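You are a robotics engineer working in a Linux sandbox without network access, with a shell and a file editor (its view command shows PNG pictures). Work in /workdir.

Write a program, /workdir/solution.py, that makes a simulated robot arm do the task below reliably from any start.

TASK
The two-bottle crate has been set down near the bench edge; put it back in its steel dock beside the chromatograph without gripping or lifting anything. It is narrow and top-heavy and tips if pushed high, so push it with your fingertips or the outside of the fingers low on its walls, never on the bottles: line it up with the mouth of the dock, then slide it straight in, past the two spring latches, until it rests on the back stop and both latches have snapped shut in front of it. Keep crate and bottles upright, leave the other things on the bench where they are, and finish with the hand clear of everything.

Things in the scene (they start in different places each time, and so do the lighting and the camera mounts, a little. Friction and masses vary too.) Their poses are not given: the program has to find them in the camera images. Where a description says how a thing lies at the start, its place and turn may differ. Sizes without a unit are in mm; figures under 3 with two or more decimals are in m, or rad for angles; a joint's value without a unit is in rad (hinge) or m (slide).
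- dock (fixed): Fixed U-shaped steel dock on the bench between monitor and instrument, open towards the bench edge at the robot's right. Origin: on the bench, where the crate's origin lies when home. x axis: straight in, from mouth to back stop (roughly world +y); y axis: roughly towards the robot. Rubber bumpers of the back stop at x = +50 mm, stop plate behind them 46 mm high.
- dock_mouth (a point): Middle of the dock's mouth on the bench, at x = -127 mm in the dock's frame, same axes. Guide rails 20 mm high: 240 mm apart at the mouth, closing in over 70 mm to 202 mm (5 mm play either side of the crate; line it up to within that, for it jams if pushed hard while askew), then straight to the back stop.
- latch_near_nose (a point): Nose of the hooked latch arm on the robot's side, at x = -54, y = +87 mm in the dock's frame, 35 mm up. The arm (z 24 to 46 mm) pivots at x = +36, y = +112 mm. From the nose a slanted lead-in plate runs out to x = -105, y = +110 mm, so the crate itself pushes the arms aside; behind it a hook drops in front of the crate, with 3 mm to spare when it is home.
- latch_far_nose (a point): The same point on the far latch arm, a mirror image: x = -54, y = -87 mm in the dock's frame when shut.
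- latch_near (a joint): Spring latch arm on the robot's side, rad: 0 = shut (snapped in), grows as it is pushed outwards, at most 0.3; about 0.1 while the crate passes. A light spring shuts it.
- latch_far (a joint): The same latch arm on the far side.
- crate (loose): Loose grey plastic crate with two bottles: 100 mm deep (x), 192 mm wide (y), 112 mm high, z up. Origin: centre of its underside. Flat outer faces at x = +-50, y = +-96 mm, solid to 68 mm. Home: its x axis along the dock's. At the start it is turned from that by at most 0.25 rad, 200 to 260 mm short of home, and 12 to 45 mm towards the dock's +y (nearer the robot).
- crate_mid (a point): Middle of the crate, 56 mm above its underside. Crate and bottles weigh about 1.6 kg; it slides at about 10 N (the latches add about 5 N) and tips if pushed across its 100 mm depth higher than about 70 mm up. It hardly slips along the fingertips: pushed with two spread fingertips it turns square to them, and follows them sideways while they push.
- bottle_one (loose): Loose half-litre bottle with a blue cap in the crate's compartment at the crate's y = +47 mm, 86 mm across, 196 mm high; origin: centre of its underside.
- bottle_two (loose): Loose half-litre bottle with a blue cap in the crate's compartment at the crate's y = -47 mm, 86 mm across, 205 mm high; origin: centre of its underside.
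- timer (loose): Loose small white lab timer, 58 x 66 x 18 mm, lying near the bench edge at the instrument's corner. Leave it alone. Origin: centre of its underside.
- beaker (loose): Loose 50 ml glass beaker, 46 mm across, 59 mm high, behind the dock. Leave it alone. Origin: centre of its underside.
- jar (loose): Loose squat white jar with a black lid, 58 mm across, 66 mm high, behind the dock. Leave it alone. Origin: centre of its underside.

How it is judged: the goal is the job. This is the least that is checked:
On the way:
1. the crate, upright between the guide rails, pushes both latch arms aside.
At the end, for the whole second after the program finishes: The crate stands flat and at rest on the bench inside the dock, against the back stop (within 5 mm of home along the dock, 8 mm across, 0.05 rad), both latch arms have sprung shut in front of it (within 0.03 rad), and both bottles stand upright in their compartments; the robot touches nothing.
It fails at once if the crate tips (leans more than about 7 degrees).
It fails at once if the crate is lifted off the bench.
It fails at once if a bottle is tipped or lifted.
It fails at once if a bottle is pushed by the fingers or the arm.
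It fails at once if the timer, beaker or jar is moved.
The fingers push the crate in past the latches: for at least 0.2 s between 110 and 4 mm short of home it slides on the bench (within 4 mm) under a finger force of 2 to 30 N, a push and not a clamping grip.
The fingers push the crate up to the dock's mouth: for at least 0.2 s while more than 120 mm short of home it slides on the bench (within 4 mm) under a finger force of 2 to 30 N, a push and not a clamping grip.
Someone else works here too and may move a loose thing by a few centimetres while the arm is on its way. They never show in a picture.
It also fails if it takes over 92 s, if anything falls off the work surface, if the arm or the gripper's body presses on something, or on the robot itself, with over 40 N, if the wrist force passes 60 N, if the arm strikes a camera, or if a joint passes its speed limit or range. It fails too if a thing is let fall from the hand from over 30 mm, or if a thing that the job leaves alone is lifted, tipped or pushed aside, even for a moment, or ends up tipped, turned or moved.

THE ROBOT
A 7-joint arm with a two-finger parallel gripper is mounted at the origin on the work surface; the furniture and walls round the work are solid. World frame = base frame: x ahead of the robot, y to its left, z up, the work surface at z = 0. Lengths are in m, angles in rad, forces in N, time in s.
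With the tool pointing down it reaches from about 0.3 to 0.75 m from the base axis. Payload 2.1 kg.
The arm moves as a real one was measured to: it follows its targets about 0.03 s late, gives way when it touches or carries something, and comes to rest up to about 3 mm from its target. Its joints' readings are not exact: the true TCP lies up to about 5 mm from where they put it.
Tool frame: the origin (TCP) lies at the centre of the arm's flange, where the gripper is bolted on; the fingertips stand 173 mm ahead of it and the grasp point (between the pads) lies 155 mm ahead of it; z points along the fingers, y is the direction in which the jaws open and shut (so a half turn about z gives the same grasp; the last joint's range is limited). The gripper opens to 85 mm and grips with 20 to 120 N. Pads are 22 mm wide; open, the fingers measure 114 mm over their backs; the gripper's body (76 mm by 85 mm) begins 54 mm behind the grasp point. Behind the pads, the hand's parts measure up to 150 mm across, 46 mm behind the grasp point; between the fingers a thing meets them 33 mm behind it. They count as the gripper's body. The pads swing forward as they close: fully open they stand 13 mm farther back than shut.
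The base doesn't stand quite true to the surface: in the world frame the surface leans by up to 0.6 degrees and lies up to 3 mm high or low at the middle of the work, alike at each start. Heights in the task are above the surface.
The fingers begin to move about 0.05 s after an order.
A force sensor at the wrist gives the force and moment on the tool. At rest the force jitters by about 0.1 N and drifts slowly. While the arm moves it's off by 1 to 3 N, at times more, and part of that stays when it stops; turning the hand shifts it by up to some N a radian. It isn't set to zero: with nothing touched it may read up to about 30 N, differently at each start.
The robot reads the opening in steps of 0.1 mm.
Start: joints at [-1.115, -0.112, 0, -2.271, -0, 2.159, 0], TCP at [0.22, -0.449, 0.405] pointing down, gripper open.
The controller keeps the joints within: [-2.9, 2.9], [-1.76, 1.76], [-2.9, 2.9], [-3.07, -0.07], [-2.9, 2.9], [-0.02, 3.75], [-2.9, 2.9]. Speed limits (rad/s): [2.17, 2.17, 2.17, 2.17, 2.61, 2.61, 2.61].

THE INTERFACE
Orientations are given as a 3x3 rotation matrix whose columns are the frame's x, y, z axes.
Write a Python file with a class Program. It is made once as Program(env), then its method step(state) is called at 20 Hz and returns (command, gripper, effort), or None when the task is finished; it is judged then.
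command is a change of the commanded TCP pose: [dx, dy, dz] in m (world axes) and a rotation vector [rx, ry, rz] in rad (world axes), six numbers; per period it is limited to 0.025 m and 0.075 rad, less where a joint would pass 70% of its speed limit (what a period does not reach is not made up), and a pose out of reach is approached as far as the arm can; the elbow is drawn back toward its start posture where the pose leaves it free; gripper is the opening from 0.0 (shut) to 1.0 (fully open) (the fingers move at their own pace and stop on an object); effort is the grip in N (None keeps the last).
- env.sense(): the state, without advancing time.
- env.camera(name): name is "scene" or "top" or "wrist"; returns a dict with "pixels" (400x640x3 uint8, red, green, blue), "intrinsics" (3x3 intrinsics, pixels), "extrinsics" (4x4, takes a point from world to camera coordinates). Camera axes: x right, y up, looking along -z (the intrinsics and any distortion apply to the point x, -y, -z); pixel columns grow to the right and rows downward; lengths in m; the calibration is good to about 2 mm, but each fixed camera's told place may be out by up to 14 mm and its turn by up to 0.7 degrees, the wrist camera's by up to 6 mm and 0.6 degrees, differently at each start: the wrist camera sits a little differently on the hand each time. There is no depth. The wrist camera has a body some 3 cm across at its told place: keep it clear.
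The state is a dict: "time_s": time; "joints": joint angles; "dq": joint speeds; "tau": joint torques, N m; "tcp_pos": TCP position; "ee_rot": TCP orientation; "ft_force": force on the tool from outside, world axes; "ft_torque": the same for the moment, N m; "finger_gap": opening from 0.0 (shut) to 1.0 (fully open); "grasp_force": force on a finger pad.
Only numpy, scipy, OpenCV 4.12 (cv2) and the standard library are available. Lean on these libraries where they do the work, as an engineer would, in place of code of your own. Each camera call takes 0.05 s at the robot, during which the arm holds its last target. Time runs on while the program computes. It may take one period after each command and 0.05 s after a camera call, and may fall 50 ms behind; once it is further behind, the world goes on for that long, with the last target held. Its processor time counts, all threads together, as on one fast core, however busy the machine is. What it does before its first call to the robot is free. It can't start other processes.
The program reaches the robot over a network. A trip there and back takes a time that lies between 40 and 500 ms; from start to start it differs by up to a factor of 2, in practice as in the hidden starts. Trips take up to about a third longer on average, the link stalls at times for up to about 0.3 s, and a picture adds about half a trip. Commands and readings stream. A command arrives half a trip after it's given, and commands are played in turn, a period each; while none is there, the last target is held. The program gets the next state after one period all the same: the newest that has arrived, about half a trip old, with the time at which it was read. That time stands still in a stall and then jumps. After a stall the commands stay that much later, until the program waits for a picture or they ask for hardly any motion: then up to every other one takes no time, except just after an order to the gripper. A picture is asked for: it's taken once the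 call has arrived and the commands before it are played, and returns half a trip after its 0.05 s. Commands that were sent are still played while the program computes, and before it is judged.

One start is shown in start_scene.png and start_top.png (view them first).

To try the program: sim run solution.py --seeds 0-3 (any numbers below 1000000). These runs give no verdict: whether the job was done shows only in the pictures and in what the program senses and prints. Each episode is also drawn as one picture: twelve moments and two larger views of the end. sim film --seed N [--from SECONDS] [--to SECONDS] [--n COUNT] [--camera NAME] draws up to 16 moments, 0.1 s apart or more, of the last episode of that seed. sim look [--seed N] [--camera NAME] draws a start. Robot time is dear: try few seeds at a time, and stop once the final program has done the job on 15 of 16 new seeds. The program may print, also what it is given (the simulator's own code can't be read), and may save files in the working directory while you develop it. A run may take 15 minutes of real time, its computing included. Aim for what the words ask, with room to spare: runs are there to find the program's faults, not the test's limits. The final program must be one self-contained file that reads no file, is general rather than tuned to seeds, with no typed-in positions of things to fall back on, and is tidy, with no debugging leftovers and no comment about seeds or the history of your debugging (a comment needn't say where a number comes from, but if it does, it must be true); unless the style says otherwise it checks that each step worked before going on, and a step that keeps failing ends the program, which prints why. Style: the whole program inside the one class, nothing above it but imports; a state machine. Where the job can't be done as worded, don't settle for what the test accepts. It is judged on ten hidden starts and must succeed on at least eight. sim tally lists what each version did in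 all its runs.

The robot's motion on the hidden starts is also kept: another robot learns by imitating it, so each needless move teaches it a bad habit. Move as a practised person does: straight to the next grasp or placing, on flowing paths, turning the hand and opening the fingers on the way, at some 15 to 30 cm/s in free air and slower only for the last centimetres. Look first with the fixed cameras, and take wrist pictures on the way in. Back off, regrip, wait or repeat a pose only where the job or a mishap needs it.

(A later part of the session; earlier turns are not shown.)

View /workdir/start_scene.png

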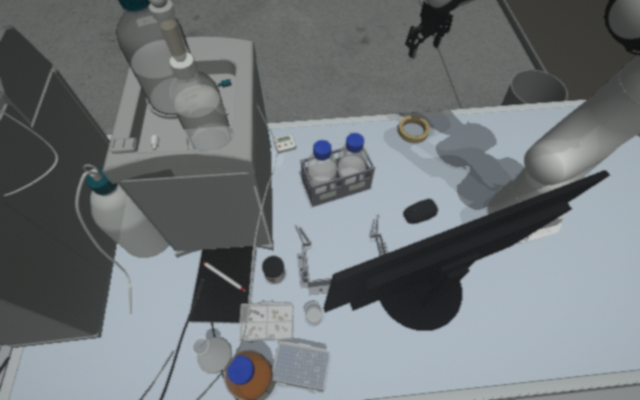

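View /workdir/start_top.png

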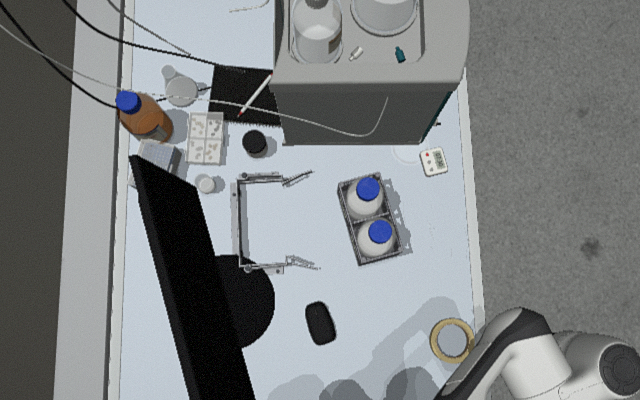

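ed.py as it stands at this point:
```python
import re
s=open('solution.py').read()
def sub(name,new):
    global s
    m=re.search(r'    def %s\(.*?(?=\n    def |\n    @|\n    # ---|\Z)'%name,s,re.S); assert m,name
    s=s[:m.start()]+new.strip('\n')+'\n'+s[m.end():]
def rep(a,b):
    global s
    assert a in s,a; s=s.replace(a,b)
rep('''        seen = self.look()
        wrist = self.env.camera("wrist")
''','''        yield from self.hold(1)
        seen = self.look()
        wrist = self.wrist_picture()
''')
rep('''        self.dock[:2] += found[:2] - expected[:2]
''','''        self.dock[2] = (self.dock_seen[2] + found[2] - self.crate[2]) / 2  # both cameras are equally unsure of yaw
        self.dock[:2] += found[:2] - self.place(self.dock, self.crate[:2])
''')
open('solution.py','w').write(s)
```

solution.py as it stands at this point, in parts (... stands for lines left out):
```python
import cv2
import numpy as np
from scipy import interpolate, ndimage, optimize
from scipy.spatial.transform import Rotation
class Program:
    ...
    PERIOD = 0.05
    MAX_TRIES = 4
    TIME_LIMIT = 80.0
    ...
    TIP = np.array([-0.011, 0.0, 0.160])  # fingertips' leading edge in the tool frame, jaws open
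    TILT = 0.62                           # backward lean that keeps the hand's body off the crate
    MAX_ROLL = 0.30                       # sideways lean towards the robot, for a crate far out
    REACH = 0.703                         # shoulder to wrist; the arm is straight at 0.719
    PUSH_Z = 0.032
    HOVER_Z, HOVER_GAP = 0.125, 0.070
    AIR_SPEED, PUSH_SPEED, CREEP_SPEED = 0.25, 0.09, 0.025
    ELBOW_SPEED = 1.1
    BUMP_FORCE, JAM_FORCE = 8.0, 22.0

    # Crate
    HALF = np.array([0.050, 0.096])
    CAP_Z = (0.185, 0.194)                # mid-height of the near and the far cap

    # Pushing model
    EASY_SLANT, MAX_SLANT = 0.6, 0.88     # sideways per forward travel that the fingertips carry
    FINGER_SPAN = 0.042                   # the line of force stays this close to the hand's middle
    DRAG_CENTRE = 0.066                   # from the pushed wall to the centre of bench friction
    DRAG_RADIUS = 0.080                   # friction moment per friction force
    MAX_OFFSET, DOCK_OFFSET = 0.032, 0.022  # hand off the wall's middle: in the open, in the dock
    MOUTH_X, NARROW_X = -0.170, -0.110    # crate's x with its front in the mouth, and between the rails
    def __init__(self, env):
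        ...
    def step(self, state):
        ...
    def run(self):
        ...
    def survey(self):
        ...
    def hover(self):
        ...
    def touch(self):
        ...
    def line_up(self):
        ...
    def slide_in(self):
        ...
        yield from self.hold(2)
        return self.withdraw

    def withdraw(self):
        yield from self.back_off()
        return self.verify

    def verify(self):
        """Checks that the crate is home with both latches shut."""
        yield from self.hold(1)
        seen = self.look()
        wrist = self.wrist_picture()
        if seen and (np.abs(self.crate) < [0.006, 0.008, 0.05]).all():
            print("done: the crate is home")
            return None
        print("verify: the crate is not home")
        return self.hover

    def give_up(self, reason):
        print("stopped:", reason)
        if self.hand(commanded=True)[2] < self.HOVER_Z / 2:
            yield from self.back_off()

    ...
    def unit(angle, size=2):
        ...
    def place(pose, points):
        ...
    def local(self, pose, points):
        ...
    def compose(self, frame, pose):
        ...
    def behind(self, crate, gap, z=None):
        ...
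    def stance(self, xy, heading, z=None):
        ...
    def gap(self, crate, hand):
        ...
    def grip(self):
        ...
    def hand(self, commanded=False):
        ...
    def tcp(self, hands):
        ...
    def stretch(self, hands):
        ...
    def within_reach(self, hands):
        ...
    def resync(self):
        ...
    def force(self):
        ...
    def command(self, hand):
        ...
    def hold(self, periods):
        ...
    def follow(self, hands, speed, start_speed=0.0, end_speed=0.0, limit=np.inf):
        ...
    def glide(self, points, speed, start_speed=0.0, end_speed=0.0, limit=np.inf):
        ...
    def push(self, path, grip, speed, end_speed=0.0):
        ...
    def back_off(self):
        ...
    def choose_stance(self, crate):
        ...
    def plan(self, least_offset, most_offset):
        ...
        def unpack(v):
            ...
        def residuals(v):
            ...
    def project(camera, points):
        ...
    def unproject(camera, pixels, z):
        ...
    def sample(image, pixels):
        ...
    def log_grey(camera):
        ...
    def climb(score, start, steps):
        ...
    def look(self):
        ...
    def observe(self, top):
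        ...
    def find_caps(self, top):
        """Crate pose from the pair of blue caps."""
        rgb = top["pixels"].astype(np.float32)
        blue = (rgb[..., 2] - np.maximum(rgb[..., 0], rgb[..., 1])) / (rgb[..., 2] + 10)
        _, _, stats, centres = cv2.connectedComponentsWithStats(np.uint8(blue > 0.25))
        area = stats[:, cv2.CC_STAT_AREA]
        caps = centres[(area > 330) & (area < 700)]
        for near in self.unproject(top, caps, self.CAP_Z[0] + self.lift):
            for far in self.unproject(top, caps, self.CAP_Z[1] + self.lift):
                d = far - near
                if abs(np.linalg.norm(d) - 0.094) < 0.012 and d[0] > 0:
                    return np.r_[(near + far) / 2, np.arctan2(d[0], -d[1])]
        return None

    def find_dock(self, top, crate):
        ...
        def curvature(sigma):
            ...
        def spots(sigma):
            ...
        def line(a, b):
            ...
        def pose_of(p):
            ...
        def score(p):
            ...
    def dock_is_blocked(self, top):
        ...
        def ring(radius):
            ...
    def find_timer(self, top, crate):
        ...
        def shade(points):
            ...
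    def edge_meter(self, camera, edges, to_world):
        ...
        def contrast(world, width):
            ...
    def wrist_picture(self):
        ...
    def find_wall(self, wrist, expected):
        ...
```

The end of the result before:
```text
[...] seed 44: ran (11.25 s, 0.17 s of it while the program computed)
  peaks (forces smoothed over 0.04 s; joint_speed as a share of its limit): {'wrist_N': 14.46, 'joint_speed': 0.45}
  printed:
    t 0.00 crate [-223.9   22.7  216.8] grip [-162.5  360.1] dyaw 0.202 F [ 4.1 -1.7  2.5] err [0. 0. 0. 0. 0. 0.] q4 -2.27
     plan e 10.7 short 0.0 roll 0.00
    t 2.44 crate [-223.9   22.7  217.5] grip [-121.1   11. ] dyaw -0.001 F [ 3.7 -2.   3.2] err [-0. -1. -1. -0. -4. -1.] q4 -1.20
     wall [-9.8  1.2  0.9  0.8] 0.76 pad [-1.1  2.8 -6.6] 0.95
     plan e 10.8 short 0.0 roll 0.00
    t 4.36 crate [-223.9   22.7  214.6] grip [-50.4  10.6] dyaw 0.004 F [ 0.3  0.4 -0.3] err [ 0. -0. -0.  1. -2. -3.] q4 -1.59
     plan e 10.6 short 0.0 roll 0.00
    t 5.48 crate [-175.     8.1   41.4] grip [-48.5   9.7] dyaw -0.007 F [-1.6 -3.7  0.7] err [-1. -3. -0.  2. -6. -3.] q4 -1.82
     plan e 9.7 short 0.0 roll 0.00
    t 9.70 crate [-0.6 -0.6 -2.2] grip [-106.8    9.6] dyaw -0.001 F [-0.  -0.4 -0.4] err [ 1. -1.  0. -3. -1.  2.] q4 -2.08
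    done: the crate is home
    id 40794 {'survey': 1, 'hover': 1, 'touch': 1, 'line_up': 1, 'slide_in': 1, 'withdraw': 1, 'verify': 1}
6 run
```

```bash
cd /workdir; cat solution.py devtail.py > exp.py; cat >> exp.py <<'E'
Dev=Program
class Program(Dev):
    def glide(s,points,speed,*a,**k):
        if speed==s.CREEP_SPEED and s.tries['slide_in']==1:
            yield from s.hold(4); return True
        return (yield from Dev.glide(s,points,speed,*a,**k))
E
sim run exp.py --seeds 20,22 | cut -c1-110
cat > t5.py <<'E'
import pickle,cv2,numpy as np,glob
from solution import Program
P=Program(None);ims=[];ims2=[]
for f in sorted(glob.glob('d/r_*.pkl')):
    r=pickle.load(open(f,'rb'));W=[c for n,t,c in r['pics'] if n=='wristc']
    for k,w in enumerate(W):
        if k==2 and len(W)>3: continue
        pose=P.find_wall(w,P.compose(w['dock'],w['crate']))
        im=cv2.resize(w['pixels'],None,fx=2,fy=2,interpolation=cv2.INTER_CUBIC)
        L=lambda q:cv2.polylines(im,[np.int32((P.project(w,P.place(pose,np.array(q)/1e3)+[0,0,pose[3]])+.5)*2*16-8)],False,(255,0,0),1,cv2.LINE_AA,4)
        if k==0:
            L([(-50,96,0),(-50,96,112),(-50,-96,112),(-50,-96,0),(-50,96,0)])
            for s in(1,-1):L([(-50,21*s,23.5),(-50,73*s,23.5),(-50,73*s,52.5),(-50,21*s,52.5),(-50,21*s,23.5)])
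            ims2.append(im[260:580,200:1100])
        else:
            for s in(1,-1):
                for p in [(-54,108*s,46),(-54,87*s,46),(-105,110*s,46),(-54,87*s,24)]: 
                    cv2.circle(im,tuple(np.int32((P.project(w,P.place(pose,np.array(p)/1e3-[*w['crate'][:2],0])+[0,0,pose[3]])+.5)*2)),2,(255,0,0),-1)
            cv2.putText(im,str((w['crate']*1e3).round(1)),(500,600),0,.7,(255,255,0),2);ims.append(im[330:630,150:1050])
for n,q in(('a',ims),('b',ims2)):
    q+=[0*q[0]]*(len(q)%2);cv2.imwrite(n+'.png',np.vstack([np.hstack(q[i:i+2]) for i in range(0,len(q),2)])[:,:,::-1])
E
python3 t5.py
```

View /workdir/a.png

View /workdir/b.png

```text
seed 20: ran (16.44 s, 0.06 s of it while the program computed)
  peaks (forces smoothed over 0.04 s; joint_speed as a share of its limit): {'wrist_N': 15.82, 'joint_speed': 
  printed:
    t 0.00 crate [-219.9   24.2 -105. ] grip [-150.   330.9] dyaw 0.408 F [ 6.  -1.4  1. ] err [0. 0. 0. 0. 0.
     plan e 0.0 short 0.0 roll 0.00
    t 2.69 crate [-219.4   24.2  -98.7] grip [-121.     4.5] dyaw -0.007 F [ 5.9 -1.4  0.4] err [ 0. -0. -2. -
     wall [  2.1  14.9 -16.4   1.2] 0.67 pad [-2.  -1.5 -4.2] 0.79
     plan e 0.0 short 0.0 roll 0.00
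    t 4.62 crate [-219.5   24.3  -98.8] grip [-50.4  -0.1] dyaw 0.001 F [ 0.2 -0.2 -0.3] err [ 0. -1. -0.  1. 
     plan e -0.1 short 0.0 roll 0.00
    t 5.86 crate [-173.6    4.9  -18.5] grip [-49.1  -0.7] dyaw -0.003 F [ 0.3 -2.6  0.5] err [ 0. -3. -0.  0.
     plan e -0.7 short 0.0 roll 0.00
    t 9.68 crate [-7.7 -1.4  0.9] grip [-117.3    0.6] dyaw -0.003 F [ 0.2 -0.2  0.1] err [ 0. -1. -0. -2. -2.
    verify: the crate is not home
    t 10.41 crate [-7.7 -1.5  1.6] grip [-120.6   -0.1] dyaw -0.006 F [-0.2 -0.3  0.1] err [ 0. -1.  0. -5. -1
     wall [-0.7 -1.   4.5  1.2] 0.61 pad [-2.1 -1.3 -4.7] 0.79
    t 12.24 crate [-7.7 -1.4  1.2] grip [-50.1  -0.4] dyaw 0.001 F [-0.2 -0.2  0.3] err [ 0. -0. -1.  1. -2. -
    t 14.78 crate [ 0.5 -1.3  2.9] grip [-105.    -0.5] dyaw -0.004 F [-0.2 -0.   0.3] err [ 1. -1.  0. -2. -1
    done: the crate is home
    id 76201 {'survey': 1, 'hover': 2, 'touch': 2, 'line_up': 1, 'slide_in': 2, 'withdraw': 2, 'verify': 2}
seed 22: ran (16.12 s, 0.17 s of it while the program computed)
  peaks (forces smoothed over 0.04 s; joint_speed as a share of its limit): {'wrist_N': 14.9, 'joint_speed': 0
  printed:
    t 0.00 crate [-258.9   29.2 -222.2] grip [-220.  292.] dyaw 0.583 F [ -2.2  -5.8 -10.1] err [0. 0. 0. 0. 0
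     plan e 0.0 short 0.0 roll 0.00
    t 2.25 crate [-258.9   29.2 -222.3] grip [-120.6   -0.4] dyaw -0.001 F [ -2.7  -5.3 -10.3] err [ 0. -1. -1
     wall [ 6.6  9.5 15.   1. ] 0.76 pad [ 0.9 -1.8 -0.6] 0.97
     plan e 0.0 short 0.0 roll 0.00
    t 4.11 crate [-258.8   29.2 -224.1] grip [-51.1  -0.4] dyaw 0.001 F [0.4 0.  0.7] err [ 0. -1. -1. -0. -4.
     plan e -0.4 short 0.0 roll 0.00
    t 5.92 crate [-171.5    0.7  -40.1] grip [-50.8   1.1] dyaw -0.001 F [ 0.8 -1.9 -0.1] err [ 1. -2. -1. -3.
     plan e 1.1 short 0.0 roll 0.00
    t 9.79 crate [-8.7 -1.  -0.7] grip [-118.6    1.8] dyaw -0.002 F [-0.1 -0.2 -0.1] err [ 0. -1.  0. -2. -2.
    verify: the crate is not home
    t 10.40 crate [-8.6 -1.1  0.6] grip [-120.9    0.2] dyaw -0.004 F [ 0.6 -0.2 -0.2] err [ 0. -1.  0. -3. -1
     wall [-1.2 -1.1 10.   1.2] 0.71 pad [ 0.9 -1.7 -0.7] 0.98
    t 12.18 crate [-8.5 -1.1 -0.3] grip [-50.9  -0.4] dyaw 0.001 F [0.  0.2 0.3] err [ 0. -1. -1. -0. -3. -2.]
    t 14.53 crate [-0.6 -0.8 -3.7] grip [-107.2   -1.3] dyaw 0.001 F [-0.6 -0.4  0. ] err [ 1. -0.  0. -3. -0.
    done: the crate is home
    id 62301 {'survey': 1, 'hover': 2, 'touch': 2, 'line_up': 1, 'slide_in': 2, 'withdraw': 2, 'verify': 2}
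seed 20 drawn, picture: /workdir/pics/film_24_20.png
seed 22 drawn, picture: /workdir/pics/film_24_22.png
2 run
```

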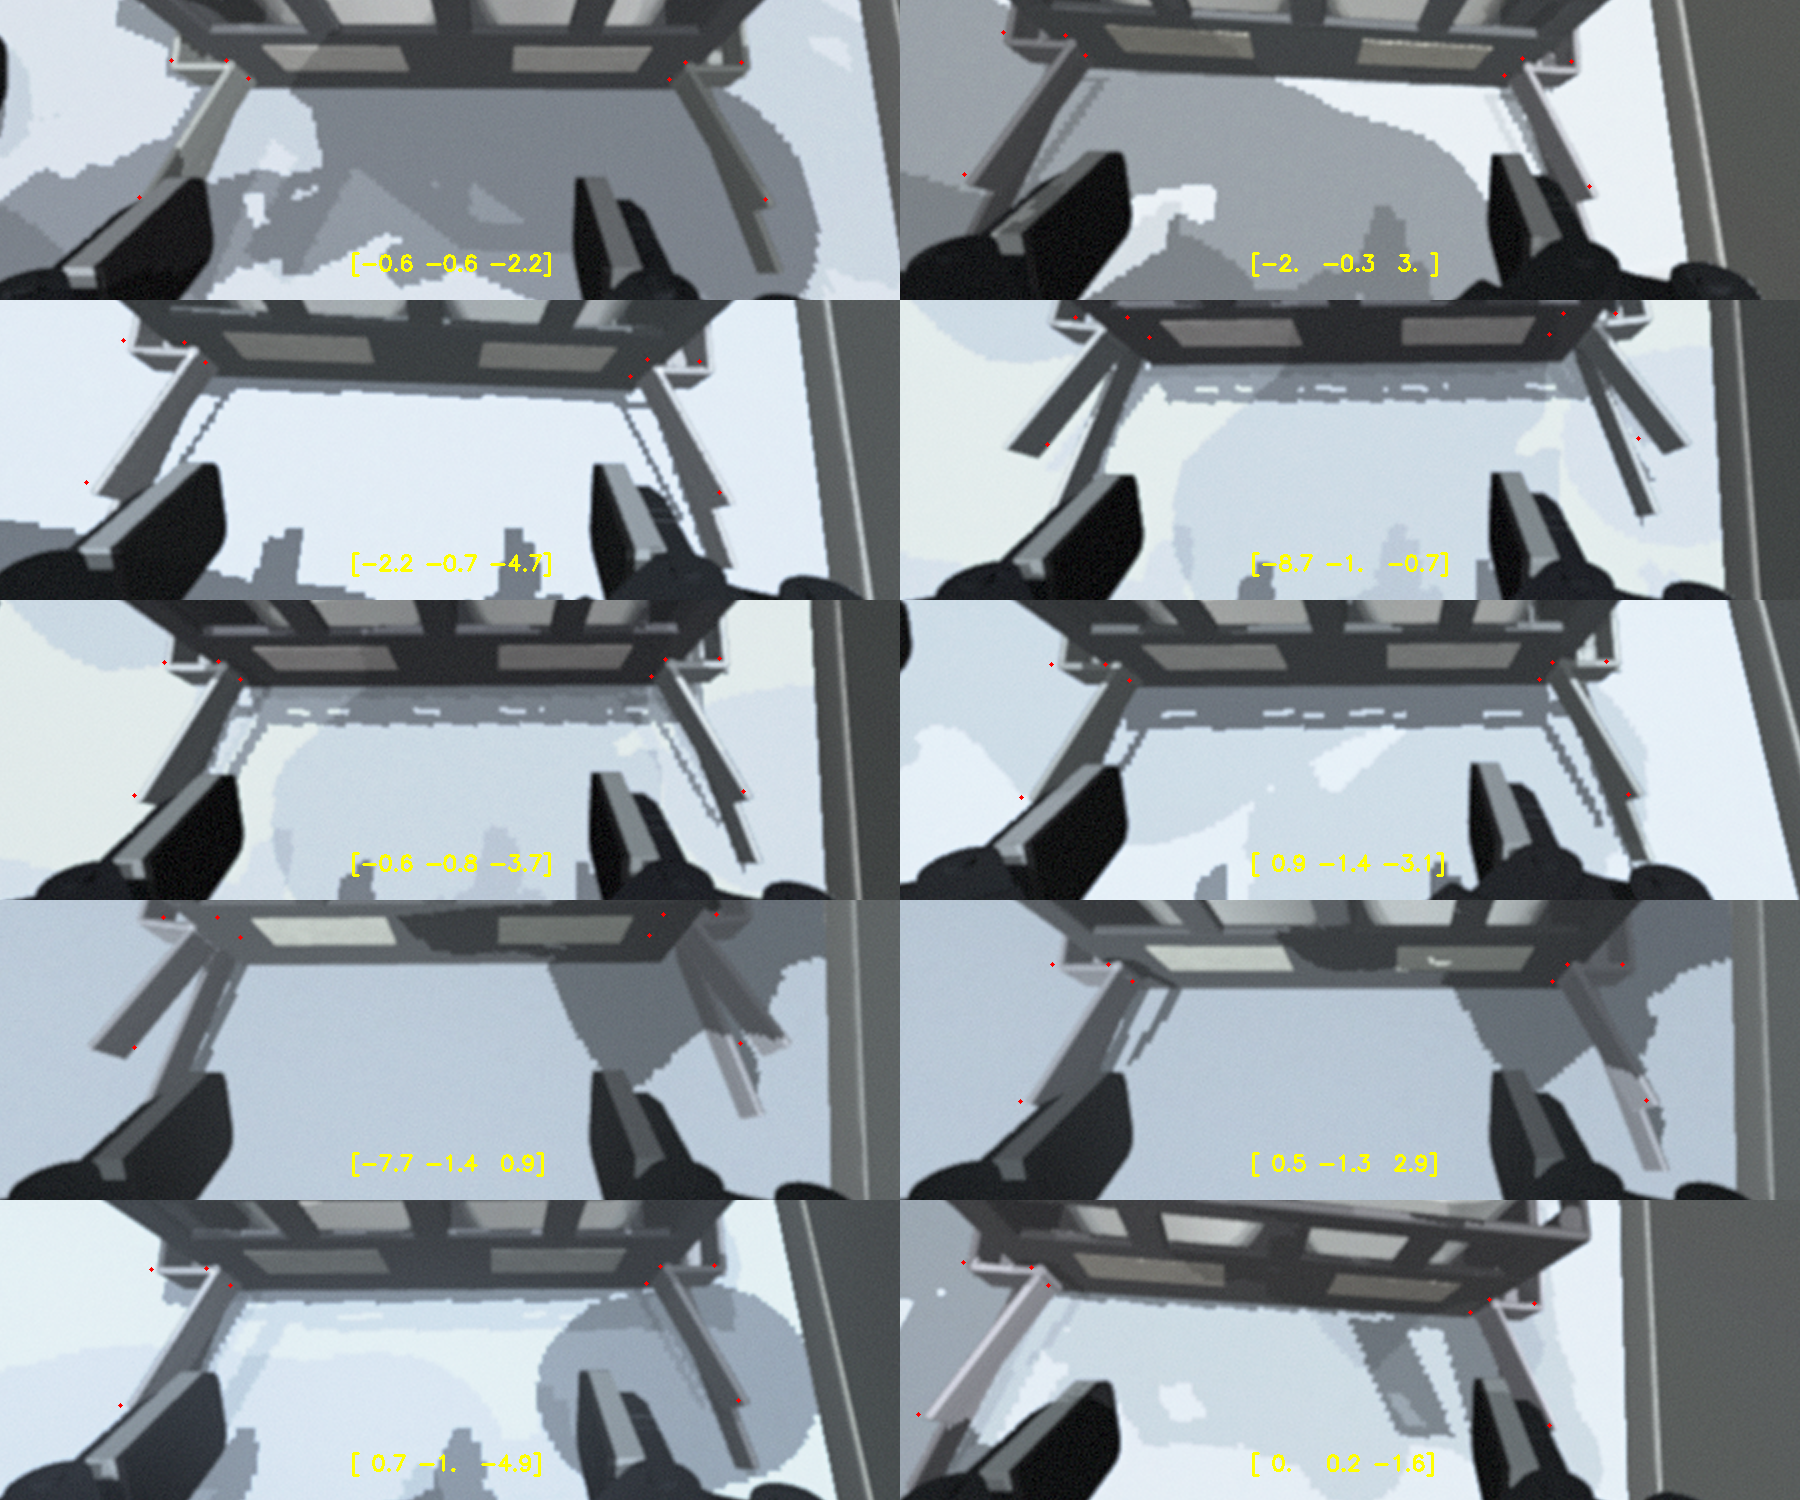

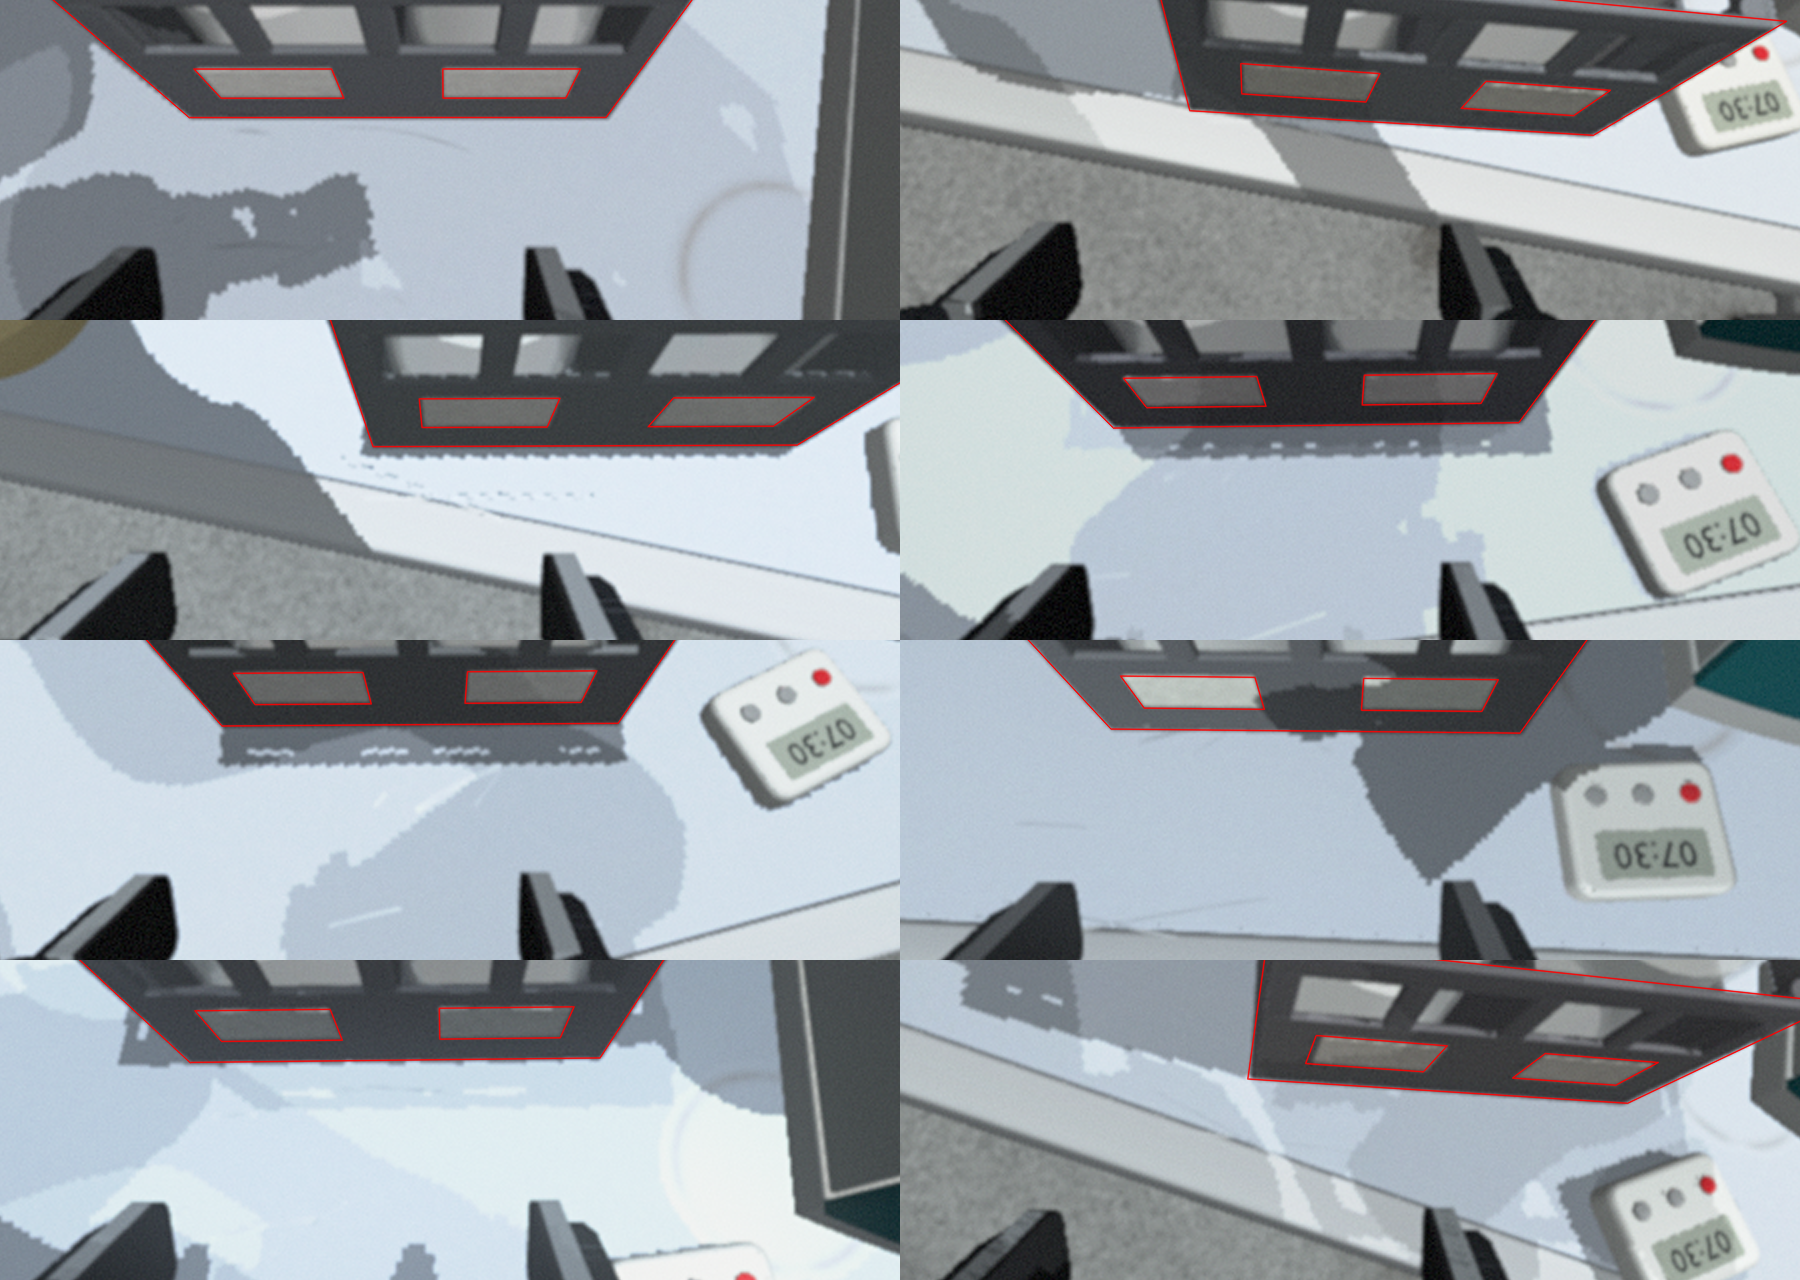

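```bash
cd /workdir; cat > t6.py <<'E'
import pickle,cv2,numpy as np,glob
from solution import Program
np.set_printoptions(precision=2,suppress=True,linewidth=220)
P=Program(None)
A=np.arange(-.05,.161,.005)
for f in sorted(glob.glob('d/r_*.pkl')):
    r=pickle.load(open(f,'rb'));W=[c for n,t,c in r['pics'] if n=='wristc']
    for w in W[1:]:
        pose=P.find_wall(w,P.compose(w['dock'],w['crate']));out=[]
        dock=np.r_[P.place(pose,-w['crate'][:2]),pose[2]-w['crate'][2]]
        for s in(1,-1):
            edges=[((-58,88*s,46),(-102,107.5*s,46),(0,0,1),12),((-80,98*s,24),(-102,107.5*s,24),(0,0,-1),4),((-105,109*s,28),(-105,109*s,44),(-1,0,0),3)]
            pts,con=P.edge_meter(w,edges,lambda p:P.place(dock,p)+[0,0,pose[3]])
            piv=np.array([.036,.112*s])
            sc=con(np.array([P.place(dock,P.place([*piv,-a*s],pts-[*piv,0]))+[0,0,pose[3]] for a in A]),1.2)
            out+=[A[sc.argmax()],sc[A<.05].max(),sc[A>.06].max()]
        print(f,(w['crate']*1e3).round(1),np.round(out,3),'true y-est %.1f'%((out[3]-out[0])/2*116),'bench',(pose[3]*1e3).round(1),'lift',(r['lift']*1e3).round(1),r['seen'])
E
python3 t6.py
```

```text
d/r_40794.pkl [-0.6 -0.6 -2.2] [-0.04  0.26  0.06 -0.    0.36  0.17] true y-est 2.3 bench 1.5 lift 3.5 [0.54 0.03 1.61]
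d/r_41967.pkl [-2.  -0.3  3. ] [-0.04  0.45  0.   -0.    0.59  0.01] true y-est 2.6 bench 1.6 lift 12.6 [ 0.53 -0.08  1.56]
d/r_55724.pkl [-2.2 -0.7 -4.7] [-0.05  0.45  0.01  0.01  0.65  0.03] true y-est 3.2 bench 0.7 lift 9.4 [ 0.52 -0.07  1.6 ]
d/r_62301.pkl [-8.7 -1.  -0.7] [0.09 0.17 0.68 0.12 0.25 0.7 ] true y-est 1.4 bench 1.5 lift 10.5 [0.54 0.   1.67]
d/r_62301.pkl [-8.6 -1.1  0.6] [0.1  0.12 0.69 0.12 0.26 0.7 ] true y-est 1.2 bench 1.2 lift 10.5 [0.54 0.   1.67]
d/r_62301.pkl [-0.6 -0.8 -3.7] [-0.03  0.6  -0.   -0.    0.73  0.01] true y-est 1.7 bench 1.4 lift 10.5 [0.54 0.   1.67]
d/r_65572.pkl [ 0.9 -1.4 -3.1] [-0.04  0.38  0.    0.03  0.69  0.08] true y-est 4.1 bench 0.6 lift -12.4 [ 0.51 -0.02  1.52]
d/r_76201.pkl [-7.7 -1.4  0.9] [0.1  0.01 0.56 0.14 0.09 0.27] true y-est 2.0 bench 1.4 lift 12.6 [ 0.53 -0.05  1.72]
d/r_76201.pkl [-7.7 -1.5  1.6] [0.1  0.04 0.54 0.14 0.14 0.34] true y-est 2.3 bench 1.2 lift 12.6 [ 0.53 -0.05  1.72]
d/r_76201.pkl [ 0.5 -1.3  2.9] [-0.04  0.4   0.01  0.03  0.21  0.04] true y-est 3.8 bench 1.6 lift 12.6 [ 0.53 -0.05  1.72]
d/r_84936.pkl [ 0.7 -1.  -4.9] [-0.04  0.36  0.03  0.01  0.5   0.01] true y-est 2.6 bench 3.2 lift 14.8 [0.56 0.03 1.51]
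d/r_87007.pkl [ 0.   0.2 -1.6] [-0.04  0.3   0.08  0.02  0.65  0.02] true y-est 3.2 bench 1.7 lift -6.4 [ 0.52 -0.05  1.67]
```

```bash
cd /workdir; cat > t7.py <<'E'
import pickle,cv2,numpy as np,glob
from solution import Program
np.set_printoptions(precision=2,suppress=True,linewidth=220)
P=Program(None)
C=[pickle.load(open(f,'rb'))['top'] for f in glob.glob('d/p_*.pkl')]+[pickle.load(open(f,'rb'))['pics'][0][2] for f in glob.glob('d/r_*.pkl')]
X,Y=np.meshgrid(np.arange(-140,90,.25),np.arange(140,-140,-.25));A=[[],[],[],[],[]]
for c in C:
    P.lift=0;d=P.find_dock(c,P.find_caps(c));P.lift=d[3];cr=P.find_caps(c)
    g=c['pixels'].astype(float);b=np.clip(255-(g[...,2]-g[...,1])/(g[...,2]+10)*400,0,255);g=g[...,1]
    for k,(p,z,im) in enumerate([(cr,.112,g),(cr,.2005,b),(d,.003,g),(d,.046,g),(d,.053,g)]):
        A[k].append(P.sample(im,P.project(c,P.place(p,np.dstack([X/1e3,Y/1e3,0*X+z+d[3]])))))
out=[]
for k,ys in enumerate([(96,0,-96),(72,22,-22,-72),(118.5,75,-75,-118.5),(87,-87,110,-110),(112,-112)]):
    im=cv2.cvtColor(np.uint8(np.clip((np.mean(A[k],0)-50)*1.5,0,255)),cv2.COLOR_GRAY2BGR)
    for y in ys: im[int((140-y)*4),::2]=(0,0,255)
    out.append(im[:,300:800] if k<2 else im[:,400:] if k==2 else im[:,100:800])
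cv2.imwrite('a.png',np.hstack(out[:4]))
E
python3 t7.py
```

View /workdir/a.png

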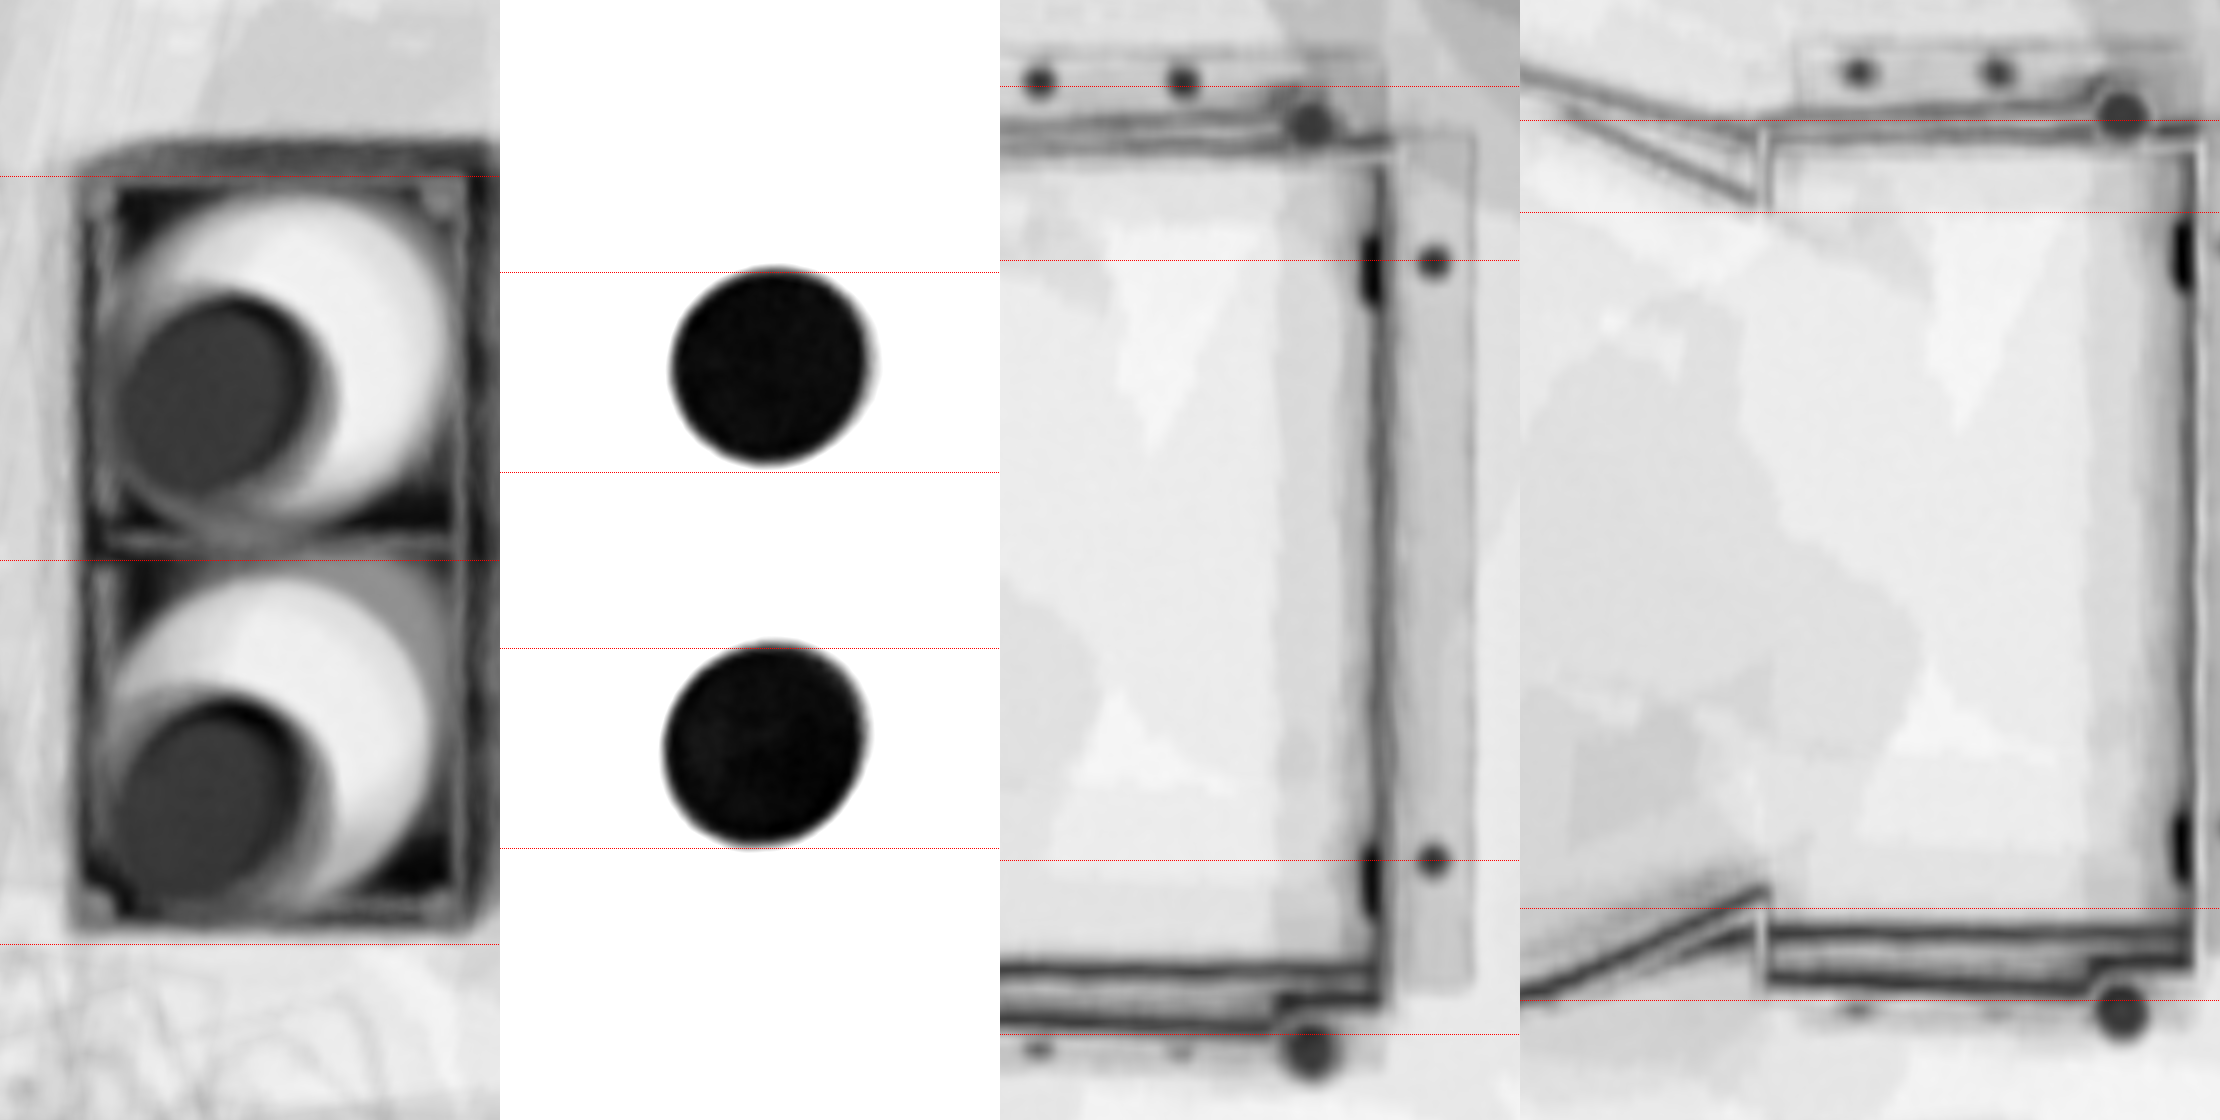

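```bash
cd /workdir; cat ed1.py > ed.py; cat >> ed.py <<'E'
rep('''    CAP_Z = (0.185, 0.194)                # mid-height of the near and the far cap
''','''    CAP_Z = (0.188, 0.197)                # height of the middle of the near and the far cap
    CAP_BIAS = np.array([0.002, 0.0])     # measured: from above, the caps show this far off the crate
''')
rep("np.r_[(near + far) / 2, np","np.r_[(near + far) / 2 - self.CAP_BIAS, np")
sub('verify','''
    def verify(self):
        """Checks that the crate is home with both latches shut."""
        yield from self.hold(1)
        home = self.look() and (np.abs(self.crate) < [0.006, 0.008, 0.05]).all()
        if home and self.latches_are_shut(self.wrist_picture()):
            print("done: the crate is home and both latches are shut")
            return None
        print("verify: a latch is not seen shut" if home else "verify: the crate is not home")
        return self.hover
''')
s+='''
    def latches_are_shut(self, wrist):
        """Whether both lead-in plates fit the picture better shut than held open by the crate."""
        crate = self.find_wall(wrist, self.compose(self.dock, self.crate))
        if crate is None:
            return False

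        def to_world(points):
            return self.place(crate, points - [0, self.crate[1], -crate[3]])

        angles = np.arange(-0.05, 0.16, 0.005)
        for s in (1, -1):
            edges = [((-58, 88 * s, 46), (-102, 107.5 * s, 46), (0, 0, 1), 12),
                     ((-80, 98 * s, 24), (-102, 107.5 * s, 24), (0, 0, -1), 4),
                     ((-105, 109 * s, 28), (-105, 109 * s, 44), (-1, 0, 0), 3)]
            points, contrast = self.edge_meter(wrist, edges, to_world)
            pivot = np.array([0.036, 0.112 * s, 0.0])
            swung = np.array([self.place([*pivot[:2], -s * angle], points - pivot) for angle in angles])
            if angles[contrast(to_world(swung), 1.2).argmax()] > 0.055:
                return False
        return True
'''
open('solution.py','w').write(s)
E
python3 ed.py; cat > t8.py <<'E'
import pickle,cv2,numpy as np,glob
from solution import Program
np.set_printoptions(precision=3,suppress=True,linewidth=220)
P=Program(None)
for f in sorted(glob.glob('d/r_*.pkl')):
    r=pickle.load(open(f,'rb'));W=[c for n,t,c in r['pics'] if n=='wristc'];o=[]
    for w in W[1:]:
        P.dock,P.crate=w['dock'],w['crate']+[0,.0025,0];o.append((round(w['crate'][0]*1e3),P.latches_are_shut(w)))
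    T=[c for n,t,c in r['pics'] if n=='top'];d=cv2.absdiff(T[0]['pixels'],T[2]['pixels'])
    print(f,o,[None if (t:=P.find_timer(c,P.find_caps(T[0]))) is None else t.mean(0) for c in (T[0],T[2])])
g=np.random.default_rng(1);S=np.c_[g.uniform(-.26,-.2,400),g.uniform(.012,.045,400),g.uniform(-.25,.25,400)]
for mv in (0,.03):
    a=g.uniform(0,6.28,400);R=[]
    for s,b in zip(S,a):
        P.crate=s+[mv*np.cos(b),mv*np.sin(b),0];R.append(P.plan(-.032,.032)[1:])
    R=np.array(R)*1e3;print(mv,[(R[:,1]>k).mean() for k in(.5,1,2,4)],(abs(R[:,0])>22).mean())
    if mv==0:print(np.c_[S,R][R[:,1]>1])
E
OMP_NUM_THREADS=1 python3 t8.py; sim tally
```

```text
d/r_40794.pkl [(-1, True)] [None, None]
d/r_41967.pkl [(-2, True)] [array([ 0.676, -0.332]), array([ 0.676, -0.332])]
d/r_55724.pkl [(-2, True)] [array([ 0.663, -0.343]), array([ 0.663, -0.343])]
d/r_62301.pkl [(-9, False), (-9, False), (-1, True)] [array([ 0.683, -0.368]), array([ 0.684, -0.37 ])]
d/r_65572.pkl [(1, True)] [array([ 0.617, -0.332]), array([ 0.617, -0.332])]
d/r_76201.pkl [(-8, False), (-8, False), (1, True)] [array([ 0.683, -0.364]), array([ 0.683, -0.364])]
d/r_84936.pkl [(1, True)] [array([ 0.663, -0.347]), array([ 0.663, -0.316])]
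d/r_87007.pkl [(0, True)] [array([ 0.654, -0.37 ]), array([ 0.654, -0.37 ])]
0 [np.float64(0.015), np.float64(0.005), np.float64(0.0), np.float64(0.0)] 0.01
[[-0.202  0.042  0.137 23.729  1.502]
 [-0.202  0.042  0.22  24.774  1.746]]
0.03 [np.float64(0.1375), np.float64(0.1225), np.float64(0.0925), np.float64(0.06)] 0.105
version 1, probe.py: 4 runs, on seeds 0-3; peak wrist force 0 N, highest fall 0 mm, largest shift of a thing to be left alone 0 mm
version 2, probe2.py: 1 runs, on seeds 3; peak wrist force 6 N, highest fall 0 mm, largest shift of a thing to be left alone 0 mm
version 3, dev.py: 1 runs, on seeds 1; peak wrist force 25 N, highest fall 0 mm, largest shift of a thing to be left alone 0 mm
version 4, exp.py: 2 runs, on seeds 31-32; peak wrist force 7 N, highest fall 0 mm, largest shift of a thing to be left alone 0 mm
version 5, dev.py: 4 runs, on seeds 1,13,20,25; peak wrist force 19 N, highest fall 0 mm, largest shift of a thing to be left alone 0 mm
version 6, dev.py: 4 runs, on seeds 0,16,25-26; peak wrist force 20 N, highest fall 0 mm, largest shift of a thing to be left alone 0 mm
version 7, dev.py: 6 runs, on seeds 25,40-44; peak wrist force 22 N, highest fall 0 mm, largest shift of a thing to be left alone 0 mm
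version 8, exp.py: 2 runs, on seeds 20,22; peak wrist force 16 N, highest fall 0 mm, largest shift of a thing to be left alone 0 mm
The program as it stands hasn't run.
```

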